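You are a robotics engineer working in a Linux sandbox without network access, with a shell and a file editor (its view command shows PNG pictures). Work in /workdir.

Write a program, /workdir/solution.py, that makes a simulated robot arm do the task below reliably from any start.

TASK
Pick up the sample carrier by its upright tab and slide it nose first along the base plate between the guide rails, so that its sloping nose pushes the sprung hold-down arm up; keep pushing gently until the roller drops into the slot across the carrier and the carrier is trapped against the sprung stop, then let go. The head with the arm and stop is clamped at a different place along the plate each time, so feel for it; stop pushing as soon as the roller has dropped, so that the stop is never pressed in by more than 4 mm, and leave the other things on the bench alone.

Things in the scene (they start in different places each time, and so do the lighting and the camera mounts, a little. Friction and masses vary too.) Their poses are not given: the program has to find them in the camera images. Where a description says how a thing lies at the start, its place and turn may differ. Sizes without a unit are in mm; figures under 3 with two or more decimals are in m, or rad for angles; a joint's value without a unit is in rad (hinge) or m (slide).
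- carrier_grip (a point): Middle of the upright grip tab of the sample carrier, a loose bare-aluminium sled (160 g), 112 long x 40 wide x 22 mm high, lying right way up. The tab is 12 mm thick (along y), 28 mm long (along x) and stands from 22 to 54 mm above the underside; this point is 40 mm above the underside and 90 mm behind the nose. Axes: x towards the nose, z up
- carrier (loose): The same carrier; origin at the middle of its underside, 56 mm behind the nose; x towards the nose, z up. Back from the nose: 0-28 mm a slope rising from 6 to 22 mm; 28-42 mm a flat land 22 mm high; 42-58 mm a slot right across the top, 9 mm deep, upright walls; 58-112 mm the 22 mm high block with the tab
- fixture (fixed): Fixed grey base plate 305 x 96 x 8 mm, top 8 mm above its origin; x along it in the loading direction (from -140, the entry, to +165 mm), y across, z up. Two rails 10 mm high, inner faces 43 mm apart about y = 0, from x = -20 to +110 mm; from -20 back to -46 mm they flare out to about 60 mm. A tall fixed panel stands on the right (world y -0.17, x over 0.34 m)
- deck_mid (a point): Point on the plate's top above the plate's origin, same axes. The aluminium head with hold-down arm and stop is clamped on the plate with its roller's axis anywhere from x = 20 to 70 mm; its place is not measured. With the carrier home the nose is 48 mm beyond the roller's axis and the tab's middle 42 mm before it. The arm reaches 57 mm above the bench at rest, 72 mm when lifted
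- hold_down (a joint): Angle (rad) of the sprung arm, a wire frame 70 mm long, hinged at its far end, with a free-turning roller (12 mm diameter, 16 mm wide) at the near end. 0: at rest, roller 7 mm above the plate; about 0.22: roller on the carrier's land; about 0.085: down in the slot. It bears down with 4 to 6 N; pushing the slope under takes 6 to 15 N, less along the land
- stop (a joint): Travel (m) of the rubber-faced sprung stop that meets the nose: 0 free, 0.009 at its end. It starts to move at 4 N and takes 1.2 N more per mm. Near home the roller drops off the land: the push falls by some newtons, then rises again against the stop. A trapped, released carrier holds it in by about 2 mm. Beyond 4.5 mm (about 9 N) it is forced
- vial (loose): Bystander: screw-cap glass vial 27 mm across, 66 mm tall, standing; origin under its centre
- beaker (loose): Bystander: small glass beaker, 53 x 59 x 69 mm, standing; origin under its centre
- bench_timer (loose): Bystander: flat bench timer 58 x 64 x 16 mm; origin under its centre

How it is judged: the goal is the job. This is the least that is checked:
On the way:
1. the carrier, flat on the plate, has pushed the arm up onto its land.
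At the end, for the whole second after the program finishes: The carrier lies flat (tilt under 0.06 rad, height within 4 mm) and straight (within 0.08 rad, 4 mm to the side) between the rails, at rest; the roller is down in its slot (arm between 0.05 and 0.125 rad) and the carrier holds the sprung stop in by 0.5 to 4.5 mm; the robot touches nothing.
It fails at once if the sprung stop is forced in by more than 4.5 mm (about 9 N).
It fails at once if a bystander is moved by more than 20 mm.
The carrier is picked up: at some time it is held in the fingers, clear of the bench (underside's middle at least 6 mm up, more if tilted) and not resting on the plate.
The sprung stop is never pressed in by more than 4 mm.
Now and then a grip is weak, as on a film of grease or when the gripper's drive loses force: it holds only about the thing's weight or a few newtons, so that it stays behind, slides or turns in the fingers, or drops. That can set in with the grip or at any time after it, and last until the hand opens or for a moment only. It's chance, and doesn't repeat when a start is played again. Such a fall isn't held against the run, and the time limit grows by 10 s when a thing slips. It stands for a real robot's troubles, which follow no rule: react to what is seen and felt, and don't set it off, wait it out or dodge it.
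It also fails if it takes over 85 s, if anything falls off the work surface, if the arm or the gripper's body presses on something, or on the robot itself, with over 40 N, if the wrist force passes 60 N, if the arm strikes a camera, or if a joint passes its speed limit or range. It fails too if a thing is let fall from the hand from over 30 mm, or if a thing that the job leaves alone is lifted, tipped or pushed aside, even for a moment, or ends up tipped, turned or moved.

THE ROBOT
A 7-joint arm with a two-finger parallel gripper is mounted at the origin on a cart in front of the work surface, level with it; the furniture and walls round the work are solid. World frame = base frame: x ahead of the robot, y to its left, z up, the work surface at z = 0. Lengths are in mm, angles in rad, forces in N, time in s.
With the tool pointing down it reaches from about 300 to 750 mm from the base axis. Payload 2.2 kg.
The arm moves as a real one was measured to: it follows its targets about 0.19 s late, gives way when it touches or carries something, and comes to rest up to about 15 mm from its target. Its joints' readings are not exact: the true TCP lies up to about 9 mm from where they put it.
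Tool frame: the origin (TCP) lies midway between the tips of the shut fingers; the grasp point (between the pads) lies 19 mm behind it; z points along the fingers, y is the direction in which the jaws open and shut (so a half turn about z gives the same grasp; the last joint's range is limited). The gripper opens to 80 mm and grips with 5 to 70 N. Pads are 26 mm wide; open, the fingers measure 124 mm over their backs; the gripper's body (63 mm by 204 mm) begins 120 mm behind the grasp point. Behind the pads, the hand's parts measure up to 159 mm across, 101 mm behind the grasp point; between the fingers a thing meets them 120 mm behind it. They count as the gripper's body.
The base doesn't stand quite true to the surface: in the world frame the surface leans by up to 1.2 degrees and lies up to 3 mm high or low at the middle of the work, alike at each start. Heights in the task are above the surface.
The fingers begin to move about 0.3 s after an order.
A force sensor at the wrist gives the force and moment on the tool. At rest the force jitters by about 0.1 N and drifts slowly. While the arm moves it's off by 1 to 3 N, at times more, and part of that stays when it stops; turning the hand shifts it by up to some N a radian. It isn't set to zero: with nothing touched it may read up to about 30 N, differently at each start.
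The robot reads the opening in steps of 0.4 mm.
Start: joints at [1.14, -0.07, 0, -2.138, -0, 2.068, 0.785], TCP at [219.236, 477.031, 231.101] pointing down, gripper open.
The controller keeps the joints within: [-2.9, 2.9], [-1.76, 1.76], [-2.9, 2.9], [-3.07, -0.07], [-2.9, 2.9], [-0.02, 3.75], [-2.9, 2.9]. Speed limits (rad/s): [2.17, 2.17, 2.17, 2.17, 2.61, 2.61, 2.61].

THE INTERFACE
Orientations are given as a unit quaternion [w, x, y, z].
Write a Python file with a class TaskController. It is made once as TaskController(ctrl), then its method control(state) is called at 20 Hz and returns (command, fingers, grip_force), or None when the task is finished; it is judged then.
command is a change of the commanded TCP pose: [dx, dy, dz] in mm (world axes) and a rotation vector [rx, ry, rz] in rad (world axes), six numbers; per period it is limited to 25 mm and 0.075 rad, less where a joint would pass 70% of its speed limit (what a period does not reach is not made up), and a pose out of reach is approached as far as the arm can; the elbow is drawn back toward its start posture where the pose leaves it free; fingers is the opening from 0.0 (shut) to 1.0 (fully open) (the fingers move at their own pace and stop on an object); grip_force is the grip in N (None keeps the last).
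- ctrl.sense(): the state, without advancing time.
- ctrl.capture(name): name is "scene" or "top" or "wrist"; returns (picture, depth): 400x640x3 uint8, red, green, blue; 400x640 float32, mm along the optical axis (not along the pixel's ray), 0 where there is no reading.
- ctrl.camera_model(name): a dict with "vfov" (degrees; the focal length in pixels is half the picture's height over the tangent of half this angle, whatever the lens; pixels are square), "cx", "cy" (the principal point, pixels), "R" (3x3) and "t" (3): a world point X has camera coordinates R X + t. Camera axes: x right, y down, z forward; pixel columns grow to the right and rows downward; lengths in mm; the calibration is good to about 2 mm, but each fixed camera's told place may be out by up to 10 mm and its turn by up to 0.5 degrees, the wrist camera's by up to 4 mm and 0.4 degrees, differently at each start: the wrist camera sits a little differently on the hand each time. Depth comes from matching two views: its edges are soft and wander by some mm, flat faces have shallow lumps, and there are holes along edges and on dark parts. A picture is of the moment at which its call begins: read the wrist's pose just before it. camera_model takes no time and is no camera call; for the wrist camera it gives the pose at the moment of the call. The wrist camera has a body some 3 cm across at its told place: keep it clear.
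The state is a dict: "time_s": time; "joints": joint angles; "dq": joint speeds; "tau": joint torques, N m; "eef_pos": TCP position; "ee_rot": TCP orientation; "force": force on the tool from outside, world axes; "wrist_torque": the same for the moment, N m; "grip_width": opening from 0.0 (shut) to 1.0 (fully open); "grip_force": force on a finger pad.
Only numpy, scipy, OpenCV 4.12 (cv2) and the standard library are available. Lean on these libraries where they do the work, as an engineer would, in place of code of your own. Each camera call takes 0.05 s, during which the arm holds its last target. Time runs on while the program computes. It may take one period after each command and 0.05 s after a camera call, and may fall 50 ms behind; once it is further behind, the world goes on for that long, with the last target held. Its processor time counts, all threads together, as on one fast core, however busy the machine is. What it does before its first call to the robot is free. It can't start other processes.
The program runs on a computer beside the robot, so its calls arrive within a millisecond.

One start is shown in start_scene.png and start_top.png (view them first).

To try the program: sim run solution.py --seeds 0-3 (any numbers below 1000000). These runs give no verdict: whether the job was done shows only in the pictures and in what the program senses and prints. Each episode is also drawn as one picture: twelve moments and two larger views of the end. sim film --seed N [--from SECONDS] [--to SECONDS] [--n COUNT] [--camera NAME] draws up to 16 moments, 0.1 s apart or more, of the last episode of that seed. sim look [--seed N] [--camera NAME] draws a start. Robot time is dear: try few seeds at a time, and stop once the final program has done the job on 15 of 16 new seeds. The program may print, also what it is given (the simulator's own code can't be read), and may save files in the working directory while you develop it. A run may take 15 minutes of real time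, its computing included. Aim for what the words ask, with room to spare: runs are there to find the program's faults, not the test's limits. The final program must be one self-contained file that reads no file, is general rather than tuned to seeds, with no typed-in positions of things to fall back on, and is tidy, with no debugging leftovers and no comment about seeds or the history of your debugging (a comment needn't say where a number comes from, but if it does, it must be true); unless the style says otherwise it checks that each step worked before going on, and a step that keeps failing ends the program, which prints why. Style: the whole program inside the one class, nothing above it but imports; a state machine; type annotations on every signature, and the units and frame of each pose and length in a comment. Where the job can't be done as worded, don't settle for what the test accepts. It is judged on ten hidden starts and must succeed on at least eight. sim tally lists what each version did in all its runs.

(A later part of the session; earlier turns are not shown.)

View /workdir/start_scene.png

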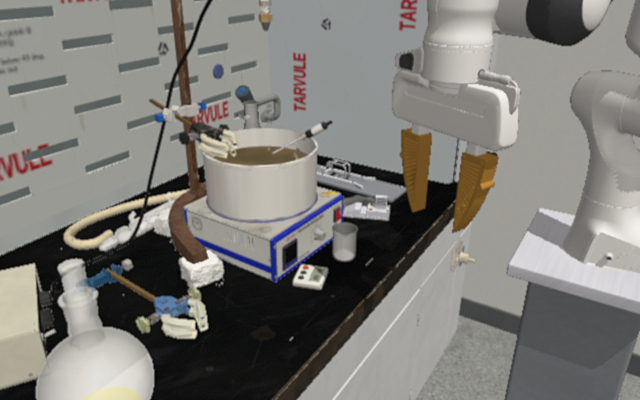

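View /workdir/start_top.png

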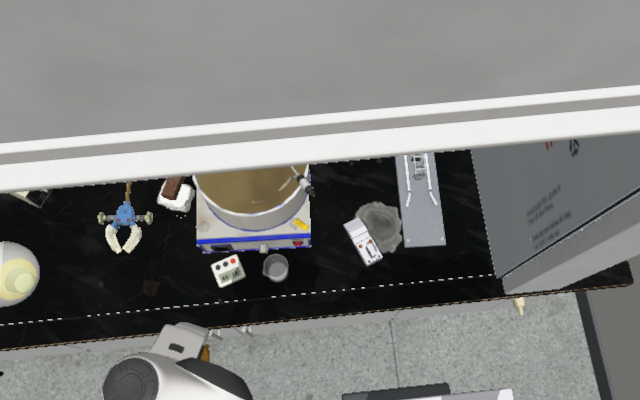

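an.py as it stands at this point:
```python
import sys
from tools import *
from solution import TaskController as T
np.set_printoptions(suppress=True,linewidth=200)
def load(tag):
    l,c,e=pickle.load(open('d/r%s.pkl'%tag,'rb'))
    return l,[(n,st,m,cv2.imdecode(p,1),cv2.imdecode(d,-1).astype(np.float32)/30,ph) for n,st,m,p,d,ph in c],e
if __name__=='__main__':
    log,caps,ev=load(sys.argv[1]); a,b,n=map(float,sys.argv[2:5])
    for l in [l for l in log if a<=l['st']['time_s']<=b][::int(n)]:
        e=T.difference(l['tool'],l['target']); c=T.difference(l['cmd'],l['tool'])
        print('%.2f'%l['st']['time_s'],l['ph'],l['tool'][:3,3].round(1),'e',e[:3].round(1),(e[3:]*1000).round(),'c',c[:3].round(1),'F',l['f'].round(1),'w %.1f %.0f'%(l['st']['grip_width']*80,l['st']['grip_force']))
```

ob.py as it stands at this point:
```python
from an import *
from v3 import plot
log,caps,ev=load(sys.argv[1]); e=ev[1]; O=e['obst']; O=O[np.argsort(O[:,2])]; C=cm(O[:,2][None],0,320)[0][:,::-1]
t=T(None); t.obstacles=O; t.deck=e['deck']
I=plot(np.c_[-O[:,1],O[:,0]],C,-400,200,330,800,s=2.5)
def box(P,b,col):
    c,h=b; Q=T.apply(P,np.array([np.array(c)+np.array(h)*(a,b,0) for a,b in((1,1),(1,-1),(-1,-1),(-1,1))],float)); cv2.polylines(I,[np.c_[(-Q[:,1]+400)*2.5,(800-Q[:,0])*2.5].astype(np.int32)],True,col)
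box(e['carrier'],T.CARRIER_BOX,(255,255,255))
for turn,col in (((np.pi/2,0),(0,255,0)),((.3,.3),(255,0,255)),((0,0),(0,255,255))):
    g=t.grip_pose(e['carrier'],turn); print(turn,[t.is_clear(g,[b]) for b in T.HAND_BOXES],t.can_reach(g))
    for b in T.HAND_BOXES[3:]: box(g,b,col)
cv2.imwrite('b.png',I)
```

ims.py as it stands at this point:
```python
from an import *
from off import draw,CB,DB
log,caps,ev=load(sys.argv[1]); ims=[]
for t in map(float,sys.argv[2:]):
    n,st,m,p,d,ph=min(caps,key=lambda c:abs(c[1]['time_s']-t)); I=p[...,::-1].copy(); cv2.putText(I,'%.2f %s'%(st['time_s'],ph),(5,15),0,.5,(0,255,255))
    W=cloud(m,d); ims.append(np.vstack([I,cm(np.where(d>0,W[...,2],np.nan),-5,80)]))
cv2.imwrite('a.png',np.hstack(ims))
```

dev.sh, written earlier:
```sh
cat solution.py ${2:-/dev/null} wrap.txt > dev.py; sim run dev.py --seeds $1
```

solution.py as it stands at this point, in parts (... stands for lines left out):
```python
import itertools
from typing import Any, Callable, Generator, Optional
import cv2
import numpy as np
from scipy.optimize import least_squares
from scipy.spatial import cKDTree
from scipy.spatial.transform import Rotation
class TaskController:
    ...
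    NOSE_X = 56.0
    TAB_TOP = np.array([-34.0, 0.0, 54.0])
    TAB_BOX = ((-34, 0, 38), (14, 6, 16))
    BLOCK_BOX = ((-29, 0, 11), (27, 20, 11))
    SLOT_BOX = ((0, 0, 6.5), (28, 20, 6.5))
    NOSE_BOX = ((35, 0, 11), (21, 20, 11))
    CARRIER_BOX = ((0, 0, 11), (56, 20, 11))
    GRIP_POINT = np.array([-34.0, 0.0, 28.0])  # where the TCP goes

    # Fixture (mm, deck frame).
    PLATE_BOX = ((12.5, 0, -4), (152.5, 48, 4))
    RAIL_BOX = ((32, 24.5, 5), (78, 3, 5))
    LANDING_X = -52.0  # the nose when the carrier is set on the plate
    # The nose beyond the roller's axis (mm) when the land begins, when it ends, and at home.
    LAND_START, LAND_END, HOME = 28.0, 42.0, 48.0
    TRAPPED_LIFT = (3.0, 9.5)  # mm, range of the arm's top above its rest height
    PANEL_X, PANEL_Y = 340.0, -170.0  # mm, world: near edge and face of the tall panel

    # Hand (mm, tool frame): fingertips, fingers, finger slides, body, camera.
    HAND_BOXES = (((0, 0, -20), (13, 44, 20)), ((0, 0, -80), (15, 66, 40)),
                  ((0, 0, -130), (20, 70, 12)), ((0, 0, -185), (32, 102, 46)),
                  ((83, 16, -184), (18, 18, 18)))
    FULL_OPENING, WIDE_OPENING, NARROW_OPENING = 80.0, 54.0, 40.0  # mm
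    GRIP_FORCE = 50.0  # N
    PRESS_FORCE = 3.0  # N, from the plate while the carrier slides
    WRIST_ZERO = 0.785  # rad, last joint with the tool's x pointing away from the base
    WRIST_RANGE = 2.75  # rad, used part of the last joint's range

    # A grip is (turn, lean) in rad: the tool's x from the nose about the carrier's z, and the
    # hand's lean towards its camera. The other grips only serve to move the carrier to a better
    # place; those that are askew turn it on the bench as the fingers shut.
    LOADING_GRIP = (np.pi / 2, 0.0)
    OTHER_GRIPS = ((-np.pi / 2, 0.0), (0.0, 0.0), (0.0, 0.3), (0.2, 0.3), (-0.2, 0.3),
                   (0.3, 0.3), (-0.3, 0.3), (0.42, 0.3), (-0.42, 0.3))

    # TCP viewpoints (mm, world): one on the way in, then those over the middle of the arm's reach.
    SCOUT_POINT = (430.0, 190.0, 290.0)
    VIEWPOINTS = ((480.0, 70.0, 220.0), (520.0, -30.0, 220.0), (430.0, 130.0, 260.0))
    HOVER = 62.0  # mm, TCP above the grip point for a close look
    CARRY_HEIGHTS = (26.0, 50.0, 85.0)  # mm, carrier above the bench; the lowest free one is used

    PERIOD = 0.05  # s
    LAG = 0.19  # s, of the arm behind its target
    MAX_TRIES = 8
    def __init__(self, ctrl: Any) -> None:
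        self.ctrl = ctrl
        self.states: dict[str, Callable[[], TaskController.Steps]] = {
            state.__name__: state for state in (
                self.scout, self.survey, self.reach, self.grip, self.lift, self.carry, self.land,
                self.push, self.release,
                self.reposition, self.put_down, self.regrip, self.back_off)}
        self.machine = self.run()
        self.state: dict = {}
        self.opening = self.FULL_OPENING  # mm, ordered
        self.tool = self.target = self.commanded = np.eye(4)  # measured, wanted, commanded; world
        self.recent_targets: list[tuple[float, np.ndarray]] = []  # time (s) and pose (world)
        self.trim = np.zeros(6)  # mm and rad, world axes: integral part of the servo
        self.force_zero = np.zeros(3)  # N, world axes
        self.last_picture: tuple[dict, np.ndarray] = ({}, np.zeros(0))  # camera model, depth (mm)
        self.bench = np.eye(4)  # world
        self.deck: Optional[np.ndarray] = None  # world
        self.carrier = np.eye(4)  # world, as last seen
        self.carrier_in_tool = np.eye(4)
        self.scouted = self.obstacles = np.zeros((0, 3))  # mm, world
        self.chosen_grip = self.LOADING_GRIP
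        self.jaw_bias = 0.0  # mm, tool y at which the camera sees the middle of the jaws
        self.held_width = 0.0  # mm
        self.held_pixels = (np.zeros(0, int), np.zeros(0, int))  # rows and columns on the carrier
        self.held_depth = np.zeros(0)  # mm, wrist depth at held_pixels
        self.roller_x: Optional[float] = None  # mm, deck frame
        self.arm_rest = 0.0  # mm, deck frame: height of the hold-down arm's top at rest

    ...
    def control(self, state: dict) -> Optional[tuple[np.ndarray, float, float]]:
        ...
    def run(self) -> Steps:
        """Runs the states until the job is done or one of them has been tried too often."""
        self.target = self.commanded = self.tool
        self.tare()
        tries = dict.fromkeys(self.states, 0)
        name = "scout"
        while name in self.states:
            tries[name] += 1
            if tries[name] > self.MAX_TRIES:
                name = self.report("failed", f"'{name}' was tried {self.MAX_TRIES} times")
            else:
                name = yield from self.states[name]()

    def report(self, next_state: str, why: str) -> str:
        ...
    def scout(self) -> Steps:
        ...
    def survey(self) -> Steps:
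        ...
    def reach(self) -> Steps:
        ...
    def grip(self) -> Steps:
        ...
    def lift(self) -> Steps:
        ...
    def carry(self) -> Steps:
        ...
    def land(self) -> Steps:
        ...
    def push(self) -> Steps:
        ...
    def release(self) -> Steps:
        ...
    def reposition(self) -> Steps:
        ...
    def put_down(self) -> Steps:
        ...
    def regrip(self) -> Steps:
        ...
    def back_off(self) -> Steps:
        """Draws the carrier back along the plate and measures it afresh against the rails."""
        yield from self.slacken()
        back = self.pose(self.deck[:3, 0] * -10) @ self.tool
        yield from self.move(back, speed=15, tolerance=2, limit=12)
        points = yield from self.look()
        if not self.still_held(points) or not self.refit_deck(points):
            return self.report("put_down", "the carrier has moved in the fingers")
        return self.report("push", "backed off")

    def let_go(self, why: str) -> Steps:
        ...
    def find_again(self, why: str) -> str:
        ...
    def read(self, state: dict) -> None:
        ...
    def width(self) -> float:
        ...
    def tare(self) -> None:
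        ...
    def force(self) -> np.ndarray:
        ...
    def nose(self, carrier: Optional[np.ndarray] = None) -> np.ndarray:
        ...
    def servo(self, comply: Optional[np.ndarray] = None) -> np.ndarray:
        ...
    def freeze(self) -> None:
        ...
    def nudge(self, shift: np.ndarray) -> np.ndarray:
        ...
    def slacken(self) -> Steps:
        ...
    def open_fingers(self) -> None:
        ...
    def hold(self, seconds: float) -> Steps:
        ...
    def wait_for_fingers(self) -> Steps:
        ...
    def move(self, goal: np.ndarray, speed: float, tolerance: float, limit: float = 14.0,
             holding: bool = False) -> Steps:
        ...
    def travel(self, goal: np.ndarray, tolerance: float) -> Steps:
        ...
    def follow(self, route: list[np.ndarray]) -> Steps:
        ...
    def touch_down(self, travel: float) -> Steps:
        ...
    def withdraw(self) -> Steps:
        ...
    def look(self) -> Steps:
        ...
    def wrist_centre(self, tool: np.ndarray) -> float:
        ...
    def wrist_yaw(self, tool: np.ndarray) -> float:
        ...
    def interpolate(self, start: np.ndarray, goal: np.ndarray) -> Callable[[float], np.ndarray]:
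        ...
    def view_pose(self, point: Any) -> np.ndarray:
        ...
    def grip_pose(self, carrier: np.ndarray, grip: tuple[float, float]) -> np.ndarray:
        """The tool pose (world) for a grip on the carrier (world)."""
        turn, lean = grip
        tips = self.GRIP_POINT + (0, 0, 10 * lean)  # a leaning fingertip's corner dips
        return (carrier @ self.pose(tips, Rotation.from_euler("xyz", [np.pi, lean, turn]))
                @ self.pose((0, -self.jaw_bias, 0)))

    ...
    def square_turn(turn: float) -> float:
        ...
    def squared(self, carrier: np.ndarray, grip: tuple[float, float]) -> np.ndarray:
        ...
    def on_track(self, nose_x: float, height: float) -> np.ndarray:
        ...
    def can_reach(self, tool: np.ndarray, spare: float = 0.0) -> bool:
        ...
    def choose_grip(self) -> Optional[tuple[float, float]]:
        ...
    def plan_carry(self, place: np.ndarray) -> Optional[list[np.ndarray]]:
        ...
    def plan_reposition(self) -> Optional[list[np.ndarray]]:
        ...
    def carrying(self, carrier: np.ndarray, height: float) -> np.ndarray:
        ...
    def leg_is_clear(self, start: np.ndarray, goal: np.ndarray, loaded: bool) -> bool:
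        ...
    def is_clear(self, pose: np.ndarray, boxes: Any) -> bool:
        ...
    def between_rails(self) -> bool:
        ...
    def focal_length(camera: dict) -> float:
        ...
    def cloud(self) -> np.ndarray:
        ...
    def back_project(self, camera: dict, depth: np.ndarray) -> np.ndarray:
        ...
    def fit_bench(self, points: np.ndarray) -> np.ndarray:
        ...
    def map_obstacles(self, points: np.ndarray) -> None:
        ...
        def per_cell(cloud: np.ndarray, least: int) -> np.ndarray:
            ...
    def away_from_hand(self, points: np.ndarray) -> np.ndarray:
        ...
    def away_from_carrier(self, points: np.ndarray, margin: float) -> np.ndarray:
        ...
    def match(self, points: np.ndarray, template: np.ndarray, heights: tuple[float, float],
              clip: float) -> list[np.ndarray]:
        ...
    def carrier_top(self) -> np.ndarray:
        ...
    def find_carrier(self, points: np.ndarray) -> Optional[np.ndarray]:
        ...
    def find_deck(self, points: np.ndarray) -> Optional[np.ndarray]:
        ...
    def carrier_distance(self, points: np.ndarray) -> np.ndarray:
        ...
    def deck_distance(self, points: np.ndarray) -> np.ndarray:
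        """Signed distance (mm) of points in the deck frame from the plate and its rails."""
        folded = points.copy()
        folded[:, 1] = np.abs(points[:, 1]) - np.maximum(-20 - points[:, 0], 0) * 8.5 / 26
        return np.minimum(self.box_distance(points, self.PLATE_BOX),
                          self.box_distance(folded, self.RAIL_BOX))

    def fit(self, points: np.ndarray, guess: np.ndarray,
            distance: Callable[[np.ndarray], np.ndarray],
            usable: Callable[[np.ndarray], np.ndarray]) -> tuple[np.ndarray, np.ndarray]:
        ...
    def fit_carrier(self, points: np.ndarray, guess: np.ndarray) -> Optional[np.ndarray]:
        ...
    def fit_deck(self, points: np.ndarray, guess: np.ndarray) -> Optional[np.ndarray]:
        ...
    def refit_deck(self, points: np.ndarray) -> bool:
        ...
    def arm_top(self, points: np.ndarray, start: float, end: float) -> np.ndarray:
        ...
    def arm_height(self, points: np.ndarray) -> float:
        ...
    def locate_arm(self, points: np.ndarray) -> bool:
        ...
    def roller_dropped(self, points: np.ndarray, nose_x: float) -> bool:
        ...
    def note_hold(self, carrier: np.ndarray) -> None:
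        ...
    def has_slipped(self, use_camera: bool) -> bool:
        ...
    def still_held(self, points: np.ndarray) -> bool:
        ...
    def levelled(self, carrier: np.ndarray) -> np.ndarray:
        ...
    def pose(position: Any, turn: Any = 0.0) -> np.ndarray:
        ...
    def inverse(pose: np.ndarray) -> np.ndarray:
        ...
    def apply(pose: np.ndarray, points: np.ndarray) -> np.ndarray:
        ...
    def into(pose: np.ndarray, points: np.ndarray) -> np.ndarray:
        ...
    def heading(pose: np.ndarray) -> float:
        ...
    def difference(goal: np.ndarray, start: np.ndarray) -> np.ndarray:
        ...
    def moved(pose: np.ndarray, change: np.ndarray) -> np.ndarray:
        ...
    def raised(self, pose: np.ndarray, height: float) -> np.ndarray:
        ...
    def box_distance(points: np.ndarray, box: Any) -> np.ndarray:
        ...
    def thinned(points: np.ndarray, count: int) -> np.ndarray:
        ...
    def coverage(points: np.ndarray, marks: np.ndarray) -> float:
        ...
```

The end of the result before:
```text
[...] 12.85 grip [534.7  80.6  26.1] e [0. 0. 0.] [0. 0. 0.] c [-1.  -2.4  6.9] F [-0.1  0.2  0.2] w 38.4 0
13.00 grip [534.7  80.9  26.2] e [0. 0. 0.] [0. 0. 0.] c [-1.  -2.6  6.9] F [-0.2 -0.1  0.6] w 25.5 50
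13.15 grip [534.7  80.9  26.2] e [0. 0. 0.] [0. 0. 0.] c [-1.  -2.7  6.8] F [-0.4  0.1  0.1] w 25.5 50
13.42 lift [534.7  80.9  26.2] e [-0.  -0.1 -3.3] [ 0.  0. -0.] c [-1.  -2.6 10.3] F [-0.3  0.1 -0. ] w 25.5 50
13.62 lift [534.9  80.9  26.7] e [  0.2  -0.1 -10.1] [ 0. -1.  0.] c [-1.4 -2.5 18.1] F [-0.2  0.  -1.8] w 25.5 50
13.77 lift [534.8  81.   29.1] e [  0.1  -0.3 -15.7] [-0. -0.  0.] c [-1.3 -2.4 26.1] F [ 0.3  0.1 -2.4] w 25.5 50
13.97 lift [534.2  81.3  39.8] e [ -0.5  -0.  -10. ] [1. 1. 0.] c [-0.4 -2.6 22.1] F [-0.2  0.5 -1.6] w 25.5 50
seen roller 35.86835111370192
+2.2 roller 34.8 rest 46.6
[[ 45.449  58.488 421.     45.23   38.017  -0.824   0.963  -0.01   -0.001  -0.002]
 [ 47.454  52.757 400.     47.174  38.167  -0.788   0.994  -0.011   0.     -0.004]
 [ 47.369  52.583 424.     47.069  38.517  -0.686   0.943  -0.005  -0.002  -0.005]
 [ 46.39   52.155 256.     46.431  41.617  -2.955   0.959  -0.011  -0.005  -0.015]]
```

```bash
cd /workdir; python3 - <<'E'
from an import *
log,caps,ev=load('+2.2')
for l in [l for l in log if 19.8<l['st']['time_s']<30][::2]:
    e=[e for e in ev if e['t']<=l['st']['time_s']+1e-6][-1]; D=e['deck']
    print('%.2f'%l['st']['time_s'],l['ph'],l['nose'].round(1),(T.difference(T.inverse(D)@l['tool']@e['cit'],np.eye(4))[3:]*1000).round(),(l['f']@D[:3,:3]).round(1))
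E
```

```text
19.82 land [-52.9   1.3   1.1] [ 7.  7. 11.] [ 0.1 -0.1  0.1]
19.93 push [-52.5   1.1  -0.1] [ 6.  1. -3.] [-1.5  0.4  3.8]
20.02 push [-51.6   0.8   0.1] [ 5. -1. -3.] [-0.3  0.3  0.4]
20.12 push [-51.    0.8   0.2] [ 4. -1. -1.] [-0.3  0.3  0.1]
20.23 push [-49.7   0.8   0.3] [ 3. -2.  1.] [-0.3  0.5  1. ]
20.32 push [-47.6   0.8   0.4] [ 2. -3.  3.] [-0.3  0.2  0.9]
20.43 push [-45.    0.7   0.6] [ 1. -5.  5.] [0.  0.5 0.9]
20.52 push [-42.    0.6   0.7] [ 0. -6.  7.] [-0.3  0.4  1.8]
20.62 push [-39.1   0.4   1. ] [-0. -8.  8.] [-0.9 -0.3  2.1]
20.73 push [-36.2   0.2   1.2] [ -1. -10.   9.] [-0.7  0.1  2.6]
20.82 push [-33.5  -0.    1.4] [ -2. -12.  10.] [-0.9  0.2  2.9]
20.93 push [-30.9  -0.3   1.6] [ -2. -14.  11.] [-0.9  0.1  3. ]
21.02 push [-28.5  -0.5   1.8] [ -3. -15.  10.] [-0.7  0.2  3.2]
21.12 push [-26.7  -0.5   1.6] [ -3. -13.   8.] [-0.8  0.2  3. ]
21.23 push [-25.1  -0.4   1.3] [ -2. -10.   6.] [-0.8 -0.   2.5]
21.32 push [-23.4  -0.3   1. ] [-2. -8.  5.] [-0.8  0.1  2.9]
21.43 back_off [-21.6  -0.1   0.8] [-1. -6.  4.] [-0.7  0.1  3.1]
21.52 back_off [-19.7  -0.1   0.7] [-1. -4.  3.] [-0.6  0.3  3.3]
21.62 back_off [-19.2  -0.2   0.6] [-1. -4.  2.] [-0.1  0.7  3.7]
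21.73 back_off [-19.2  -0.3   0.6] [-0. -4.  2.] [-0.   0.8  3.9]
21.82 back_off [-19.2  -0.4   0.6] [-0. -4.  1.] [0.1 1.  4.2]
21.93 back_off [-19.2  -0.4   0.6] [ 0. -4.  1.] [-0.1  0.9  4.4]
22.02 back_off [-19.2  -0.4   0.6] [ 0. -4.  1.] [0.  1.2 4.7]
22.12 back_off [-19.3  -0.5   0.5] [ 0. -4.  1.] [0.5 1.2 5.3]
22.23 back_off [-19.5  -0.7   0.5] [ 0. -4.  1.] [1.3 0.9 5.8]
22.32 back_off [-20.6  -1.5   0.4] [-0. -3.  1.] [1.6 0.9 5.6]
22.43 back_off [-23.   -2.2   0.2] [-0. -1. -0.] [1.5 0.1 5.3]
22.52 back_off [-26.   -2.9  -0.1] [-0.  1. -2.] [ 1.1 -0.   5.2]
22.62 back_off [-28.7  -2.9  -0.2] [ 0.  3. -3.] [ 0.8 -0.   4.7]
22.73 back_off [-30.5  -2.4  -0.3] [ 1.  4. -3.] [ 1.1 -0.4  4.2]
22.82 back_off [-31.3  -1.8  -0.4] [ 1.  5. -2.] [ 1.  -0.4  4.2]
22.93 back_off [-31.6  -1.5  -0.3] [ 1.  4. -2.] [ 0.9 -0.5  4.3]
23.02 back_off [-31.5  -1.5  -0.3] [ 1.  4. -1.] [ 0.6 -0.4  4.5]
23.12 back_off [-31.5  -1.5  -0.3] [ 1.  3. -1.] [ 0.4 -0.5  4.6]
23.23 back_off [-31.5  -1.4  -0.2] [ 0.  3. -0.] [ 0.5 -0.6  4.6]
23.32 back_off [-31.4  -1.4  -0.1] [0. 2. 0.] [ 0.2 -0.7  4.6]
23.43 back_off [-31.4  -1.3  -0.1] [-0.  2.  0.] [ 0.2 -0.7  4.7]
23.52 back_off [-31.4  -1.2  -0.1] [-0.  2.  1.] [ 0.1 -0.8  4.8]
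23.62 back_off [-31.3  -1.1  -0. ] [-0.  1.  1.] [-0.1 -0.9  4.9]
23.73 back_off [-31.2  -0.9  -0. ] [-0.  1.  1.] [-0.3 -0.8  4.8]
24.10 push [-30.9  -0.6  -0. ] [-1.  2.  3.] [-0.3 -0.9  4.8]
24.20 push [-30.9  -0.5  -0. ] [-1.  2.  3.] [-0.1 -0.9  5. ]
24.30 push [-30.8  -0.2  -0. ] [-1.  2.  3.] [-0.1 -1.   5.1]
24.40 push [-30.7   0.3  -0. ] [-1.  2.  4.] [-0.2 -0.9  4.8]
24.50 push [-30.4   1.    0.1] [-1.  1.  5.] [ 0.  -0.6  3. ]
24.60 push [-29.8   2.1   0.2] [-0.  1.  5.] [-0.2 -0.1  0.8]
24.70 push [-28.5   3.4   0.3] [-0.  0.  5.] [-0.4  0.6  0.9]
24.80 push [-25.6   3.7   0.5] [-0. -2.  5.] [-0.4  0.5  1. ]
24.90 push [-21.5   2.5   0.8] [-2. -5.  3.] [-0.8 -0.3  1.7]
25.00 push [-20.    1.6   0.5] [-1. -2.  1.] [-5.3  0.6  6.3]
25.10 back_off [-20.    1.5   0.2] [0. 2. 2.] [-6.5  0.1  5.3]
25.20 back_off [-18.3   1.2   0.4] [0. 2. 2.] [0.7 0.2 0.6]
25.30 back_off [-18.3   0.9  -0. ] [0. 3. 1.] [0.1 0.7 2.8]
25.40 back_off [-18.4   0.6  -0. ] [0. 3. 1.] [0.2 1.1 4.1]
25.50 back_off [-18.4   0.5  -0. ] [0. 3. 0.] [0.3 1.  4. ]
25.60 back_off [-18.5   0.5  -0.1] [0. 3. 0.] [0.5 1.1 4.5]
25.70 back_off [-18.7   0.3  -0. ] [ 0.  3. -0.] [1.1 0.8 4.4]
25.80 back_off [-19.4  -0.2  -0. ] [ 0.  2. -1.] [1.  0.6 4.5]
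25.90 back_off [-21.1  -0.8  -0. ] [ 0.  2. -3.] [1.3 0.5 4.4]
26.00 back_off [-23.5  -1.2   0. ] [ 0.  2. -5.] [1.1 0.1 4.5]
26.10 back_off [-26.   -1.2  -0. ] [ 1.  2. -7.] [ 1.3 -0.1  4.1]
26.20 push [-28.4  -0.9  -0. ] [ 0.  1. -6.] [1.  0.1 3.8]
26.50 push [-29.9  -0.4  -0. ] [ 0.  1. -6.] [ 0.9 -0.1  3.9]
26.60 push [-29.9  -0.4  -0. ] [ 0.  1. -6.] [ 0.5 -0.1  4.2]
26.70 push [-29.8  -0.4   0. ] [ 0.  1. -6.] [ 0.1 -0.4  4.3]
26.80 push [-29.7  -0.4   0.1] [ 0.  1. -6.] [-0.6 -0.6  3.1]
26.90 push [-29.3   0.3   0.2] [ 0.  0. -5.] [-0.3  0.1  1.1]
27.00 push [-27.6   1.4   0.3] [ 0. -1. -3.] [-0.4  0.3  1.1]
27.10 push [-24.    2.    0.6] [ 0. -3. -0.] [-0.7  0.1  1.2]
27.20 push [-20.3   1.7   0.6] [-0. -4.  2.] [-7.2  1.1 11.2]
27.30 back_off [-20.4   1.6   0.3] [0. 1. 2.] [-6.3  0.1  4.8]
27.40 back_off [-20.5   1.5   0.1] [1. 2. 3.] [-4.9  0.8  4.4]
27.50 back_off [-20.8   1.4  -0.1] [1. 3. 2.] [-2.3  1.2  5.4]
27.60 back_off [-20.8   1.4  -0.1] [1. 3. 2.] [-2.2  1.2  5.7]
27.70 back_off [-20.8   1.4  -0.1] [1. 3. 2.] [-2.   1.2  5.6]
27.80 back_off [-20.9   1.4  -0.1] [1. 3. 2.] [-1.3  1.2  5. ]
27.90 back_off [-21.    1.2  -0.1] [1. 3. 2.] [0.2 0.9 3.7]
28.00 back_off [-21.2   0.9  -0.1] [1. 2. 1.] [0.8 0.9 4.4]
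28.10 back_off [-21.9   0.4   0. ] [0. 1. 0.] [1.5 0.6 4.6]
28.20 back_off [-23.9  -0.3   0. ] [ 0.  1. -2.] [1.3 0.5 4.2]
28.30 back_off [-26.5  -0.6  -0. ] [ 1.  1. -4.] [ 1.2 -0.   4. ]
28.40 back_off [-28.8  -0.6  -0.1] [ 1.  1. -5.] [ 1.  -0.3  3.9]
28.72 push [-31.    0.2  -0.1] [ 2.  1. -6.] [ 0.9 -0.2  3.8]
28.82 push [-30.9   0.2  -0. ] [ 2.  1. -6.] [0.3 0.4 4.1]
28.92 push [-30.9   0.2  -0. ] [ 2.  1. -6.] [0.2 0.6 4.1]
29.02 push [-30.9   0.2   0. ] [ 1.  1. -5.] [0.1 0.4 2.9]
29.12 push [-30.7   0.2   0.1] [ 0.  1. -4.] [-0.1  0.3  1.2]
29.22 push [-29.8   0.3   0.3] [-0.  0. -2.] [-0.6  0.4  0.3]
29.32 push [-27.    0.5   0.4] [-1. -2. -0.] [-0.9  0.   1.2]
29.42 push [-22.5   0.3   0.7] [-1. -5.  2.] [-0.3  0.5  1.8]
29.52 push [-17.4  -0.1   1.1] [-2. -8.  3.] [-0.5  0.4  2. ]
29.62 push [-12.6  -0.7   1.5] [ -3. -12.   5.] [-0.4  0.1  2.7]
29.72 push [-8.7 -1.1  1.8] [ -4. -14.   6.] [-0.6  0.2  3.2]
29.82 push [-6.3 -1.2  1.6] [ -3. -13.   7.] [-0.8  0.2  2.8]
29.92 push [-4.5 -1.1  1.3] [ -2. -10.   8.] [-0.8 -0.1  3. ]
```

```bash
cd /workdir; python3 - <<'E'
s=open('solution.py').read()
def rep(a,b):
    global s
    assert s.count(a)==1,a
    s=s.replace(a,b)
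rep('''  # mm/s
            self.target''','''  # mm/s
            if nose_x < self.THROAT_X + 3:  # slowly, to enter the straight rails on their middle
                speed = 11.0
            self.target''')
rep("    LANDING_X = -52.0","    THROAT_X = -20.0  # where the flare meets the straight rails\n    LANDING_X = -52.0")
rep("np.maximum(-20 - points[:, 0], 0)","np.maximum(self.THROAT_X - points[:, 0], 0)")
rep("        folded[:, 1] = np.abs(points[:, 1]) - np.maximum(self.THROAT_X - points[:, 0], 0) * 8.5 / 26\n","        flare = np.maximum(self.THROAT_X - points[:, 0], 0) * 8.5 / 26  # mm, outwards\n        folded[:, 1] = np.abs(points[:, 1]) - flare\n")
rep("self.deck[:3, 0] * -10","self.deck[:3, 0] * -18")
open('solution.py','w').write(s)
E
sim run solution.py --seeds 100-107
```

```text
seed 100: ran (57.01 s, 1.01 s of it while the program computed)
  peaks (forces smoothed over 0.04 s; joint_speed as a share of its limit): {'wrist_N': 5.6, 'joint_speed': 0.5}
  printed:
      2.7 s: surroundings recorded -> survey
      4.5 s: carrier and fixture found -> reach
     12.4 s: fingers around the tab -> grip
     13.4 s: tab gripped -> lift
     14.8 s: carrier lifted -> reposition
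     16.5 s: carrier placed for the loading grip -> put_down
     21.9 s: carrier put down -> reach
     31.4 s: fingers around the tab -> grip
     32.2 s: tab gripped -> lift
     33.3 s: carrier lifted -> carry
     35.6 s: above the plate -> land
     38.2 s: carrier on the plate -> push
     52.4 s: roller dropped 47.5 mm in -> release
     55.5 s: the carrier is trapped and the hand is clear -> done
seed 101: ran (43.48 s, 0.88 s of it while the program computed)
  peaks (forces smoothed over 0.04 s; joint_speed as a share of its limit): {'wrist_N': 5.78, 'joint_speed': 0.54}
  printed:
      2.7 s: surroundings recorded -> survey
      4.5 s: carrier and fixture found -> reach
     14.1 s: fingers around the tab -> grip
     15.0 s: tab gripped -> lift
     16.0 s: carrier lifted -> carry
     23.3 s: above the plate -> land
     26.3 s: carrier on the plate -> push
     38.8 s: roller dropped 47.5 mm in -> release
     41.9 s: the carrier is trapped and the hand is clear -> done
seed 102: ran (6.08 s, 0.28 s of it while the program computed)
  peaks (forces smoothed over 0.04 s; joint_speed as a share of its limit): {'wrist_N': 0.79, 'joint_speed': 0.25}
  printed:
      2.7 s: surroundings recorded -> survey
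      4.5 s: carrier and fixture found -> reach
      4.5 s: no grip on the tab is clear of the other things -> failed
seed 103: ran (38.74 s, 0.99 s of it while the program computed)
  peaks (forces smoothed over 0.04 s; joint_speed as a share of its limit): {'wrist_N': 5.63, 'joint_speed': 0.56}
  printed:
      2.7 s: surroundings recorded -> survey
      4.5 s: carrier and fixture found -> reach
     11.4 s: fingers around the tab -> grip
     12.3 s: tab gripped -> lift
     13.4 s: carrier lifted -> carry
     17.7 s: above the plate -> land
     20.3 s: carrier on the plate -> push
     34.1 s: roller dropped 47.4 mm in -> release
     37.2 s: the carrier is trapped and the hand is clear -> done
seed 104: ran (54.15 s, 0.85 s of it while the program computed)
  peaks (forces smoothed over 0.04 s; joint_speed as a share of its limit): {'wrist_N': 5.33, 'joint_speed': 0.51}
  printed:
      2.7 s: surroundings recorded -> survey
      4.5 s: carrier and fixture found -> reach
     11.0 s: fingers around the tab -> grip
     11.9 s: tab gripped -> lift
     12.9 s: carrier lifted -> reposition
     14.1 s: carrier placed for the loading grip -> put_down
     19.4 s: carrier put down -> reach
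     30.0 s: fingers around the tab -> grip
     30.8 s: tab gripped -> lift
     31.8 s: carrier lifted -> carry
     33.9 s: above the plate -> land
     36.9 s: carrier on the plate -> push
     49.5 s: roller dropped 47.4 mm in -> release
     52.6 s: the carrier is trapped and the hand is clear -> done
seed 105: ran (58.36 s, 0.76 s of it while the program computed)
  peaks (forces smoothed over 0.04 s; joint_speed as a share of its limit): {'wrist_N': 5.55, 'joint_speed': 0.58}
  printed:
      2.7 s: surroundings recorded -> survey
      4.5 s: carrier and fixture found -> reach
     11.2 s: fingers around the tab -> grip
     12.2 s: tab gripped -> lift
     13.5 s: carrier lifted -> reposition
     14.8 s: carrier placed for the loading grip -> put_down
     20.2 s: carrier put down -> reach
     32.2 s: fingers around the tab -> grip
     33.1 s: tab gripped -> lift
     34.1 s: carrier lifted -> carry
     38.1 s: above the plate -> land
     41.0 s: carrier on the plate -> push
     53.7 s: roller dropped 47.4 mm in -> release
     56.8 s: the carrier is trapped and the hand is clear -> done
seed 106: ran (36.6 s, 0.7 s of it while the program computed)
  peaks (forces smoothed over 0.04 s; joint_speed as a share of its limit): {'wrist_N': 5.44, 'joint_speed': 0.49}
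  printed:
      2.7 s: surroundings recorded -> survey
      4.5 s: carrier and fixture found -> reach
     10.8 s: fingers around the tab -> grip
     11.6 s: tab gripped -> lift
     12.6 s: carrier lifted -> carry
     15.3 s: above the plate -> land
     17.8 s: carrier on the plate -> push
     31.9 s: roller dropped 47.3 mm in -> release
     35.0 s: the carrier is trapped and the hand is clear -> done
seed 107: ran (34.29 s, 0.54 s of it while the program computed)
  peaks (forces smoothed over 0.04 s; joint_speed as a share of its limit): {'wrist_N': 5.58, 'joint_speed': 0.35}
  printed:
      2.7 s: surroundings recorded -> survey
      4.5 s: carrier and fixture found -> reach
      9.8 s: fingers around the tab -> grip
     10.6 s: tab gripped -> lift
     11.6 s: carrier lifted -> carry
     14.0 s: above the plate -> land
     16.7 s: carrier on the plate -> push
     29.6 s: roller dropped 47.5 mm in -> release
     32.8 s: the carrier is trapped and the hand is clear -> done
seed 100 drawn, picture: /workdir/pics/film_69_100.png
seed 101 drawn, picture: /workdir/pics/film_69_101.png
seed 102 drawn, picture: /workdir/pics/film_69_102.png
seed 103 drawn, picture: /workdir/pics/film_69_103.png
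seed 104 drawn, picture: /workdir/pics/film_69_104.png
seed 105 drawn, picture: /workdir/pics/film_69_105.png
seed 106 drawn, picture: /workdir/pics/film_69_106.png
seed 107 drawn, picture: /workdir/pics/film_69_107.png
8 run
```

```bash
cd /workdir; rm d/r*; bash dev.sh 102 > o.txt; TAG=$(grep -o 'tag .*' o.txt | cut -c5-); echo $TAG; python3 ob.py $TAG; cat > why.py <<'E'
from an import *
log,caps,ev=load(sys.argv[1]); e=ev[1]; t=T(None); t.obstacles=e['obst']; t.deck=e['deck']; t.bench=e['bench']; t.carrier=C=e['carrier']
print(T.apply(C,T.GRIP_POINT),T.heading(C))
for g in (T.LOADING_GRIP,)+T.OTHER_GRIPS:
    tool=t.grip_pose(C,g); print(g,round(t.wrist_centre(tool) - t.wrist_yaw(tool),2),[[int(t.is_clear(t.raised(tool,h),[b])) for b in T.HAND_BOXES] for h in (0,62)],t.is_clear(t.raised(t.squared(C,g),24),[T.CARRIER_BOX]))
E
python3 why.py $TAG; python3 ims.py $TAG 2.6 4
```

View /workdir/b.png

View /workdir/a.png

```text
+15.0
(1.5707963267948966, 0) [True, True, True, True, True] False
(0.3, 0.3) [True, False, True, False, True] False
(0, 0) [True, False, True, False, True] False
[546.29505341 155.09057271  25.29369735] 2.6837506150058097
(1.5707963267948966, 0.0) 3.12 [[1, 1, 1, 1, 1], [1, 1, 1, 1, 1]] True
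(-1.5707963267948966, 0.0) -0.03 [[1, 1, 1, 1, 0], [1, 1, 1, 1, 0]] True
(0.0, 0.0) -1.6 [[1, 0, 1, 0, 1], [1, 0, 0, 0, 1]] True
(0.0, 0.3) -1.3 [[1, 0, 1, 0, 1], [1, 0, 0, 0, 1]] True
(0.2, 0.3) -1.58 [[1, 0, 1, 0, 1], [1, 0, 0, 0, 1]] True
(-0.2, 0.3) -1.04 [[1, 0, 1, 0, 1], [1, 0, 0, 0, 1]] True
(0.3, 0.3) -1.72 [[1, 0, 1, 0, 1], [1, 0, 0, 0, 1]] True
(-0.3, 0.3) -0.92 [[1, 0, 1, 0, 1], [1, 0, 0, 0, 1]] False
(0.42, 0.3) -1.89 [[1, 0, 1, 1, 1], [1, 1, 1, 1, 1]] True
(-0.42, 0.3) -0.77 [[1, 0, 0, 0, 1], [1, 0, 0, 0, 1]] False
```

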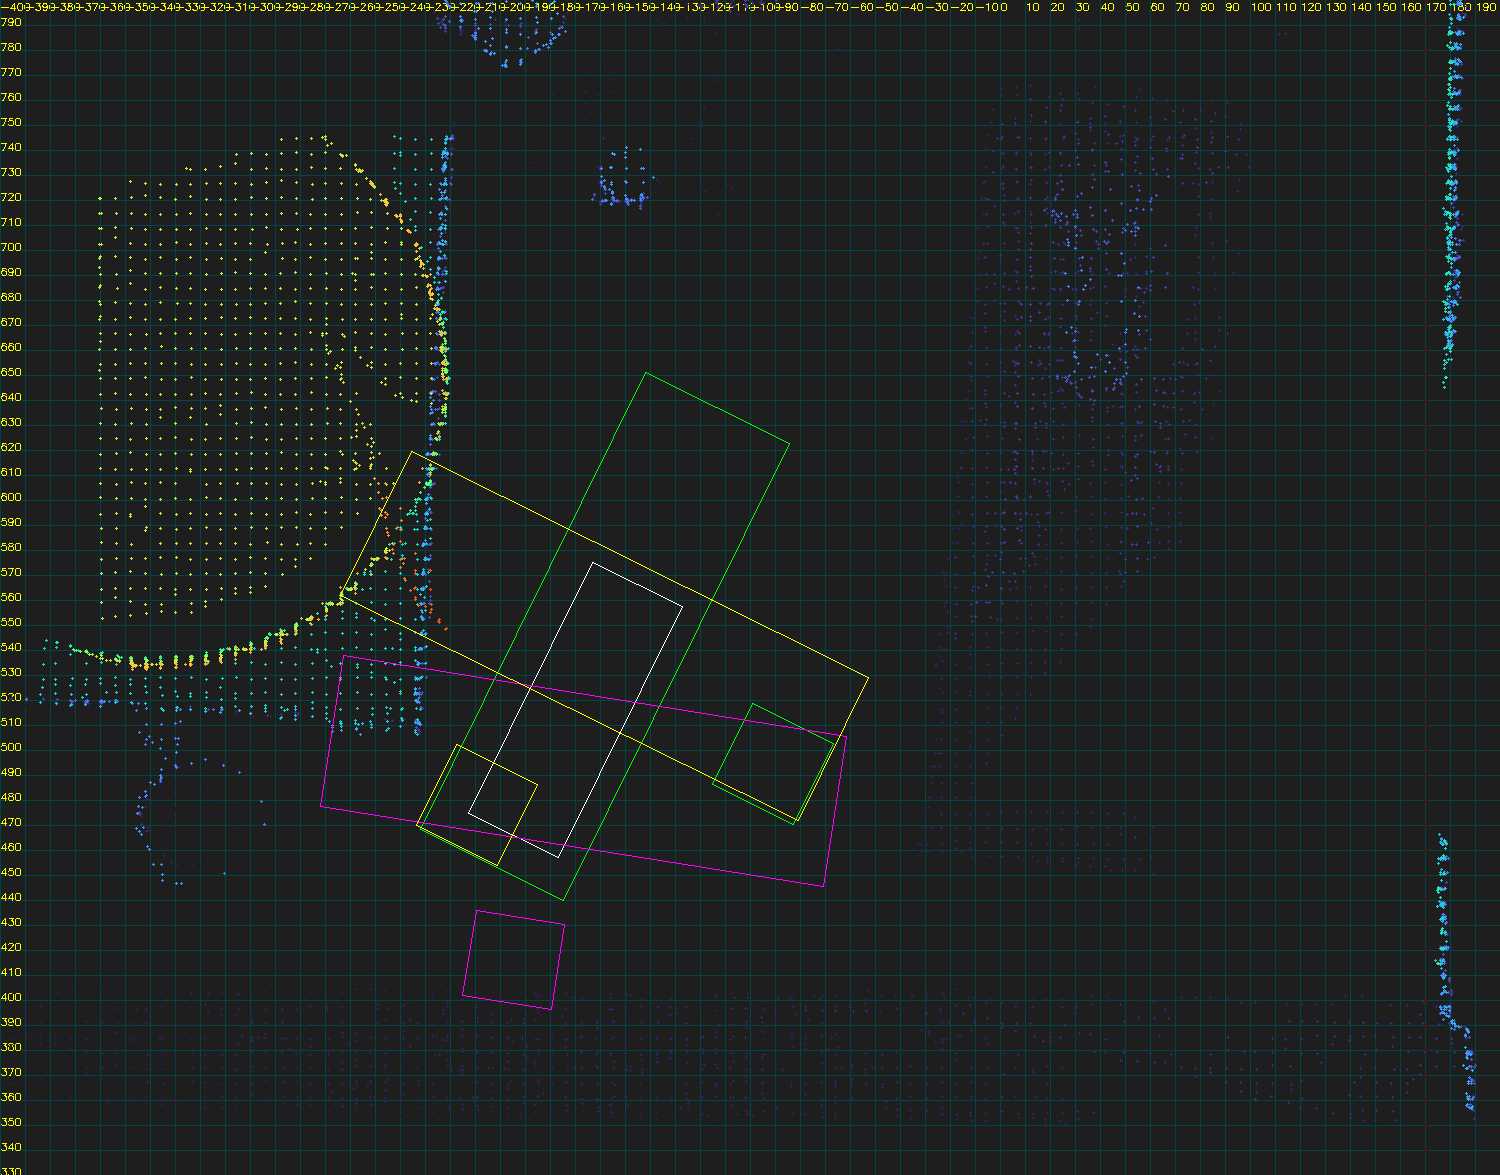

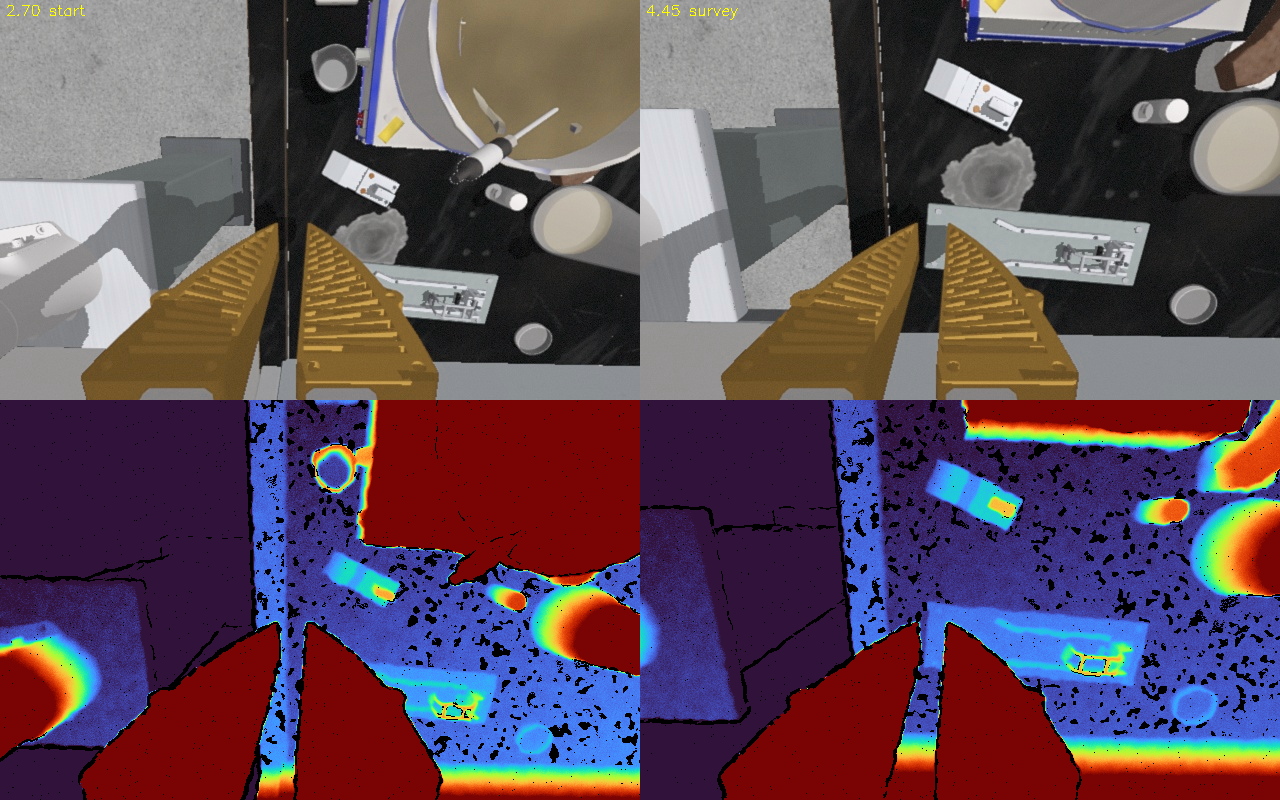

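```bash
cd /workdir; python3 - <<'E'
s=open('solution.py').read()
def rep(a,b):
    global s
    assert s.count(a)==1,a
    s=s.replace(a,b)
rep('''        tips = self.GRIP_POINT + (0, 0, 10 * lean)  # a leaning fingertip's corner dips
        return (carrier @ self.pose(tips, Rotation.from_euler("xyz", [np.pi, lean, turn]))
                @ self.pose((0, -self.jaw_bias, 0)))
''','''        # The hand leans about a point 12 mm up the pads, raised by the dip of a fingertip's corner.
        pivot = self.GRIP_POINT + (0, 0, 12 + 10 * abs(lean))  # mm, carrier frame
        return (carrier @ self.pose(pivot, Rotation.from_euler("xyz", [np.pi, lean, turn]))
                @ self.pose((0, -self.jaw_bias, 12)))
''')
rep('''    OTHER_GRIPS = ((-np.pi / 2, 0.0), (0.0, 0.0), (0.0, 0.3), (0.2, 0.3), (-0.2, 0.3),
                   (0.3, 0.3), (-0.3, 0.3), (0.42, 0.3), (-0.42, 0.3))
''','''    OTHER_GRIPS = ((-np.pi / 2, 0.0), (0.0, 0.0), (np.pi / 2, 0.3), (0.0, 0.3), (-np.pi / 2, 0.3),
                   (np.pi / 2, -0.3), (-np.pi / 2, -0.3), (0.2, 0.3), (-0.2, 0.3),
                   (0.0, 0.45), (np.pi / 2, 0.45), (-np.pi / 2, 0.45), (0.42, 0.3), (-0.42, 0.3),
                   (0.42, 0.45), (-0.42, 0.45))
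''')
open('solution.py','w').write(s)
E
cat > cov.py <<'E'
from an import *
import collections,time
log,caps,ev=load('+15.0'); e=ev[1]; t=T(None); t.obstacles=e['obst']; t.deck=e['deck']; t.bench=e['bench']
rng=np.random.default_rng(int(sys.argv[1])); cnt=collections.Counter(); n=0; worst=0
while n<150:
    p=(rng.uniform(440,630),rng.uniform(20,190),0); h=rng.uniform(-np.pi,np.pi); C=t.bench@t.pose(p,h)
    if not t.is_clear(C,[((0,0,11),(62,26,11))]): continue
    n+=1; t.carrier=C; g=t.choose_grip(); t0=time.process_time(); r='nogrip'
    if g is not None:
        t.tool=t.grip_pose(C,g); t.carrier=t.squared(C,g); t.carrier_in_tool=t.inverse(t.tool)@t.carrier; t.tool=t.raised(t.tool,24); t.carrier=t.raised(t.carrier,24)
        R=t.plan_carry(t.on_track(t.LANDING_X,0)) if g==T.LOADING_GRIP else t.plan_reposition()
        r='noplan' if R is None else 'h%d'%round(t.into(t.bench,(R[-1]@t.carrier_in_tool)[:3,3])[2])
    worst=max(worst,time.process_time()-t0); cnt[(None if g is None else tuple(np.round(g,2).tolist()),r)]+=1
    if r[0]=='n': print(np.round(p),round(h,2),T.apply(C,T.GRIP_POINT).round(),g,r)
print(sorted(cnt.items(),key=lambda x:-x[1]),worst)
E
for i in 1 2 3 4; do OMP_NUM_THREADS=1 python3 cov.py $i > c$i.txt & done; wait; cat c?.txt
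```

```text
[625. 162.   0.] -3.08 [658. 165.  26.] None nogrip
[628. 171.   0.] 3.14 [662. 171.  26.] None nogrip
[483. 188.   0.] 2.54 [511. 169.  25.] None nogrip
[(((1.57, 0.0), 'h26'), 70), (((-1.57, 0.0), 'h26'), 21), (((1.57, 0.3), 'h26'), 14), (((0.0, 0.3), 'h26'), 11), (((1.57, -0.3), 'h26'), 7), (((-1.57, 0.3), 'h26'), 6), (((0.0, 0.0), 'h26'), 5), (((0.2, 0.3), 'h26'), 4), (((-1.57, -0.3), 'h26'), 4), ((None, 'nogrip'), 3), (((1.57, 0.45), 'h26'), 2), (((0.42, 0.3), 'h26'), 1), (((-0.42, 0.45), 'h26'), 1), (((-0.2, 0.3), 'h26'), 1)] 0.25399385399999996
[628. 184.   0.] 3.07 [662. 182.  25.] None nogrip
[530. 169.   0.] -0.47 [500. 184.  25.] None nogrip
[626. 159.   0.] 3.12 [660. 159.  26.] None nogrip
[(((1.57, 0.0), 'h26'), 71), (((-1.57, 0.0), 'h26'), 23), (((1.57, 0.3), 'h26'), 16), (((0.0, 0.3), 'h26'), 13), (((0.0, 0.0), 'h26'), 7), (((-1.57, 0.3), 'h26'), 4), (((1.57, -0.3), 'h26'), 3), ((None, 'nogrip'), 3), (((0.2, 0.3), 'h26'), 2), (((-1.57, 0.45), 'h26'), 2), (((1.57, 0.45), 'h26'), 2), (((-0.2, 0.3), 'h26'), 2), (((-1.57, -0.3), 'h26'), 1), (((0.42, 0.3), 'h26'), 1)] 0.2524012130000002
[610. 145.   0.] -2.96 [644. 152.  26.] None nogrip
[563. 122.   0.] -1.61 [564. 156.  25.] (0.0, 0.0) noplan
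[(((1.57, 0.0), 'h26'), 70), (((1.57, 0.3), 'h26'), 26), (((-1.57, 0.0), 'h26'), 22), (((0.0, 0.3), 'h26'), 10), (((-1.57, 0.3), 'h26'), 6), (((1.57, -0.3), 'h26'), 4), (((0.0, 0.0), 'h26'), 4), (((0.2, 0.3), 'h26'), 2), (((-1.57, -0.3), 'h26'), 2), (((-1.57, 0.45), 'h26'), 1), ((None, 'nogrip'), 1), (((-0.2, 0.3), 'h26'), 1), (((0.0, 0.0), 'noplan'), 1)] 0.8488588410000002
[(((1.57, 0.0), 'h26'), 59), (((-1.57, 0.0), 'h26'), 26), (((1.57, 0.3), 'h26'), 15), (((0.0, 0.3), 'h26'), 14), (((-1.57, 0.3), 'h26'), 10), (((0.0, 0.0), 'h26'), 9), (((0.2, 0.3), 'h26'), 6), (((1.57, -0.3), 'h26'), 4), (((0.42, 0.3), 'h26'), 3), (((1.57, 0.45), 'h26'), 2), (((0.0, 0.0), 'h85'), 1), (((-1.57, -0.3), 'h26'), 1)] 0.776985762
```

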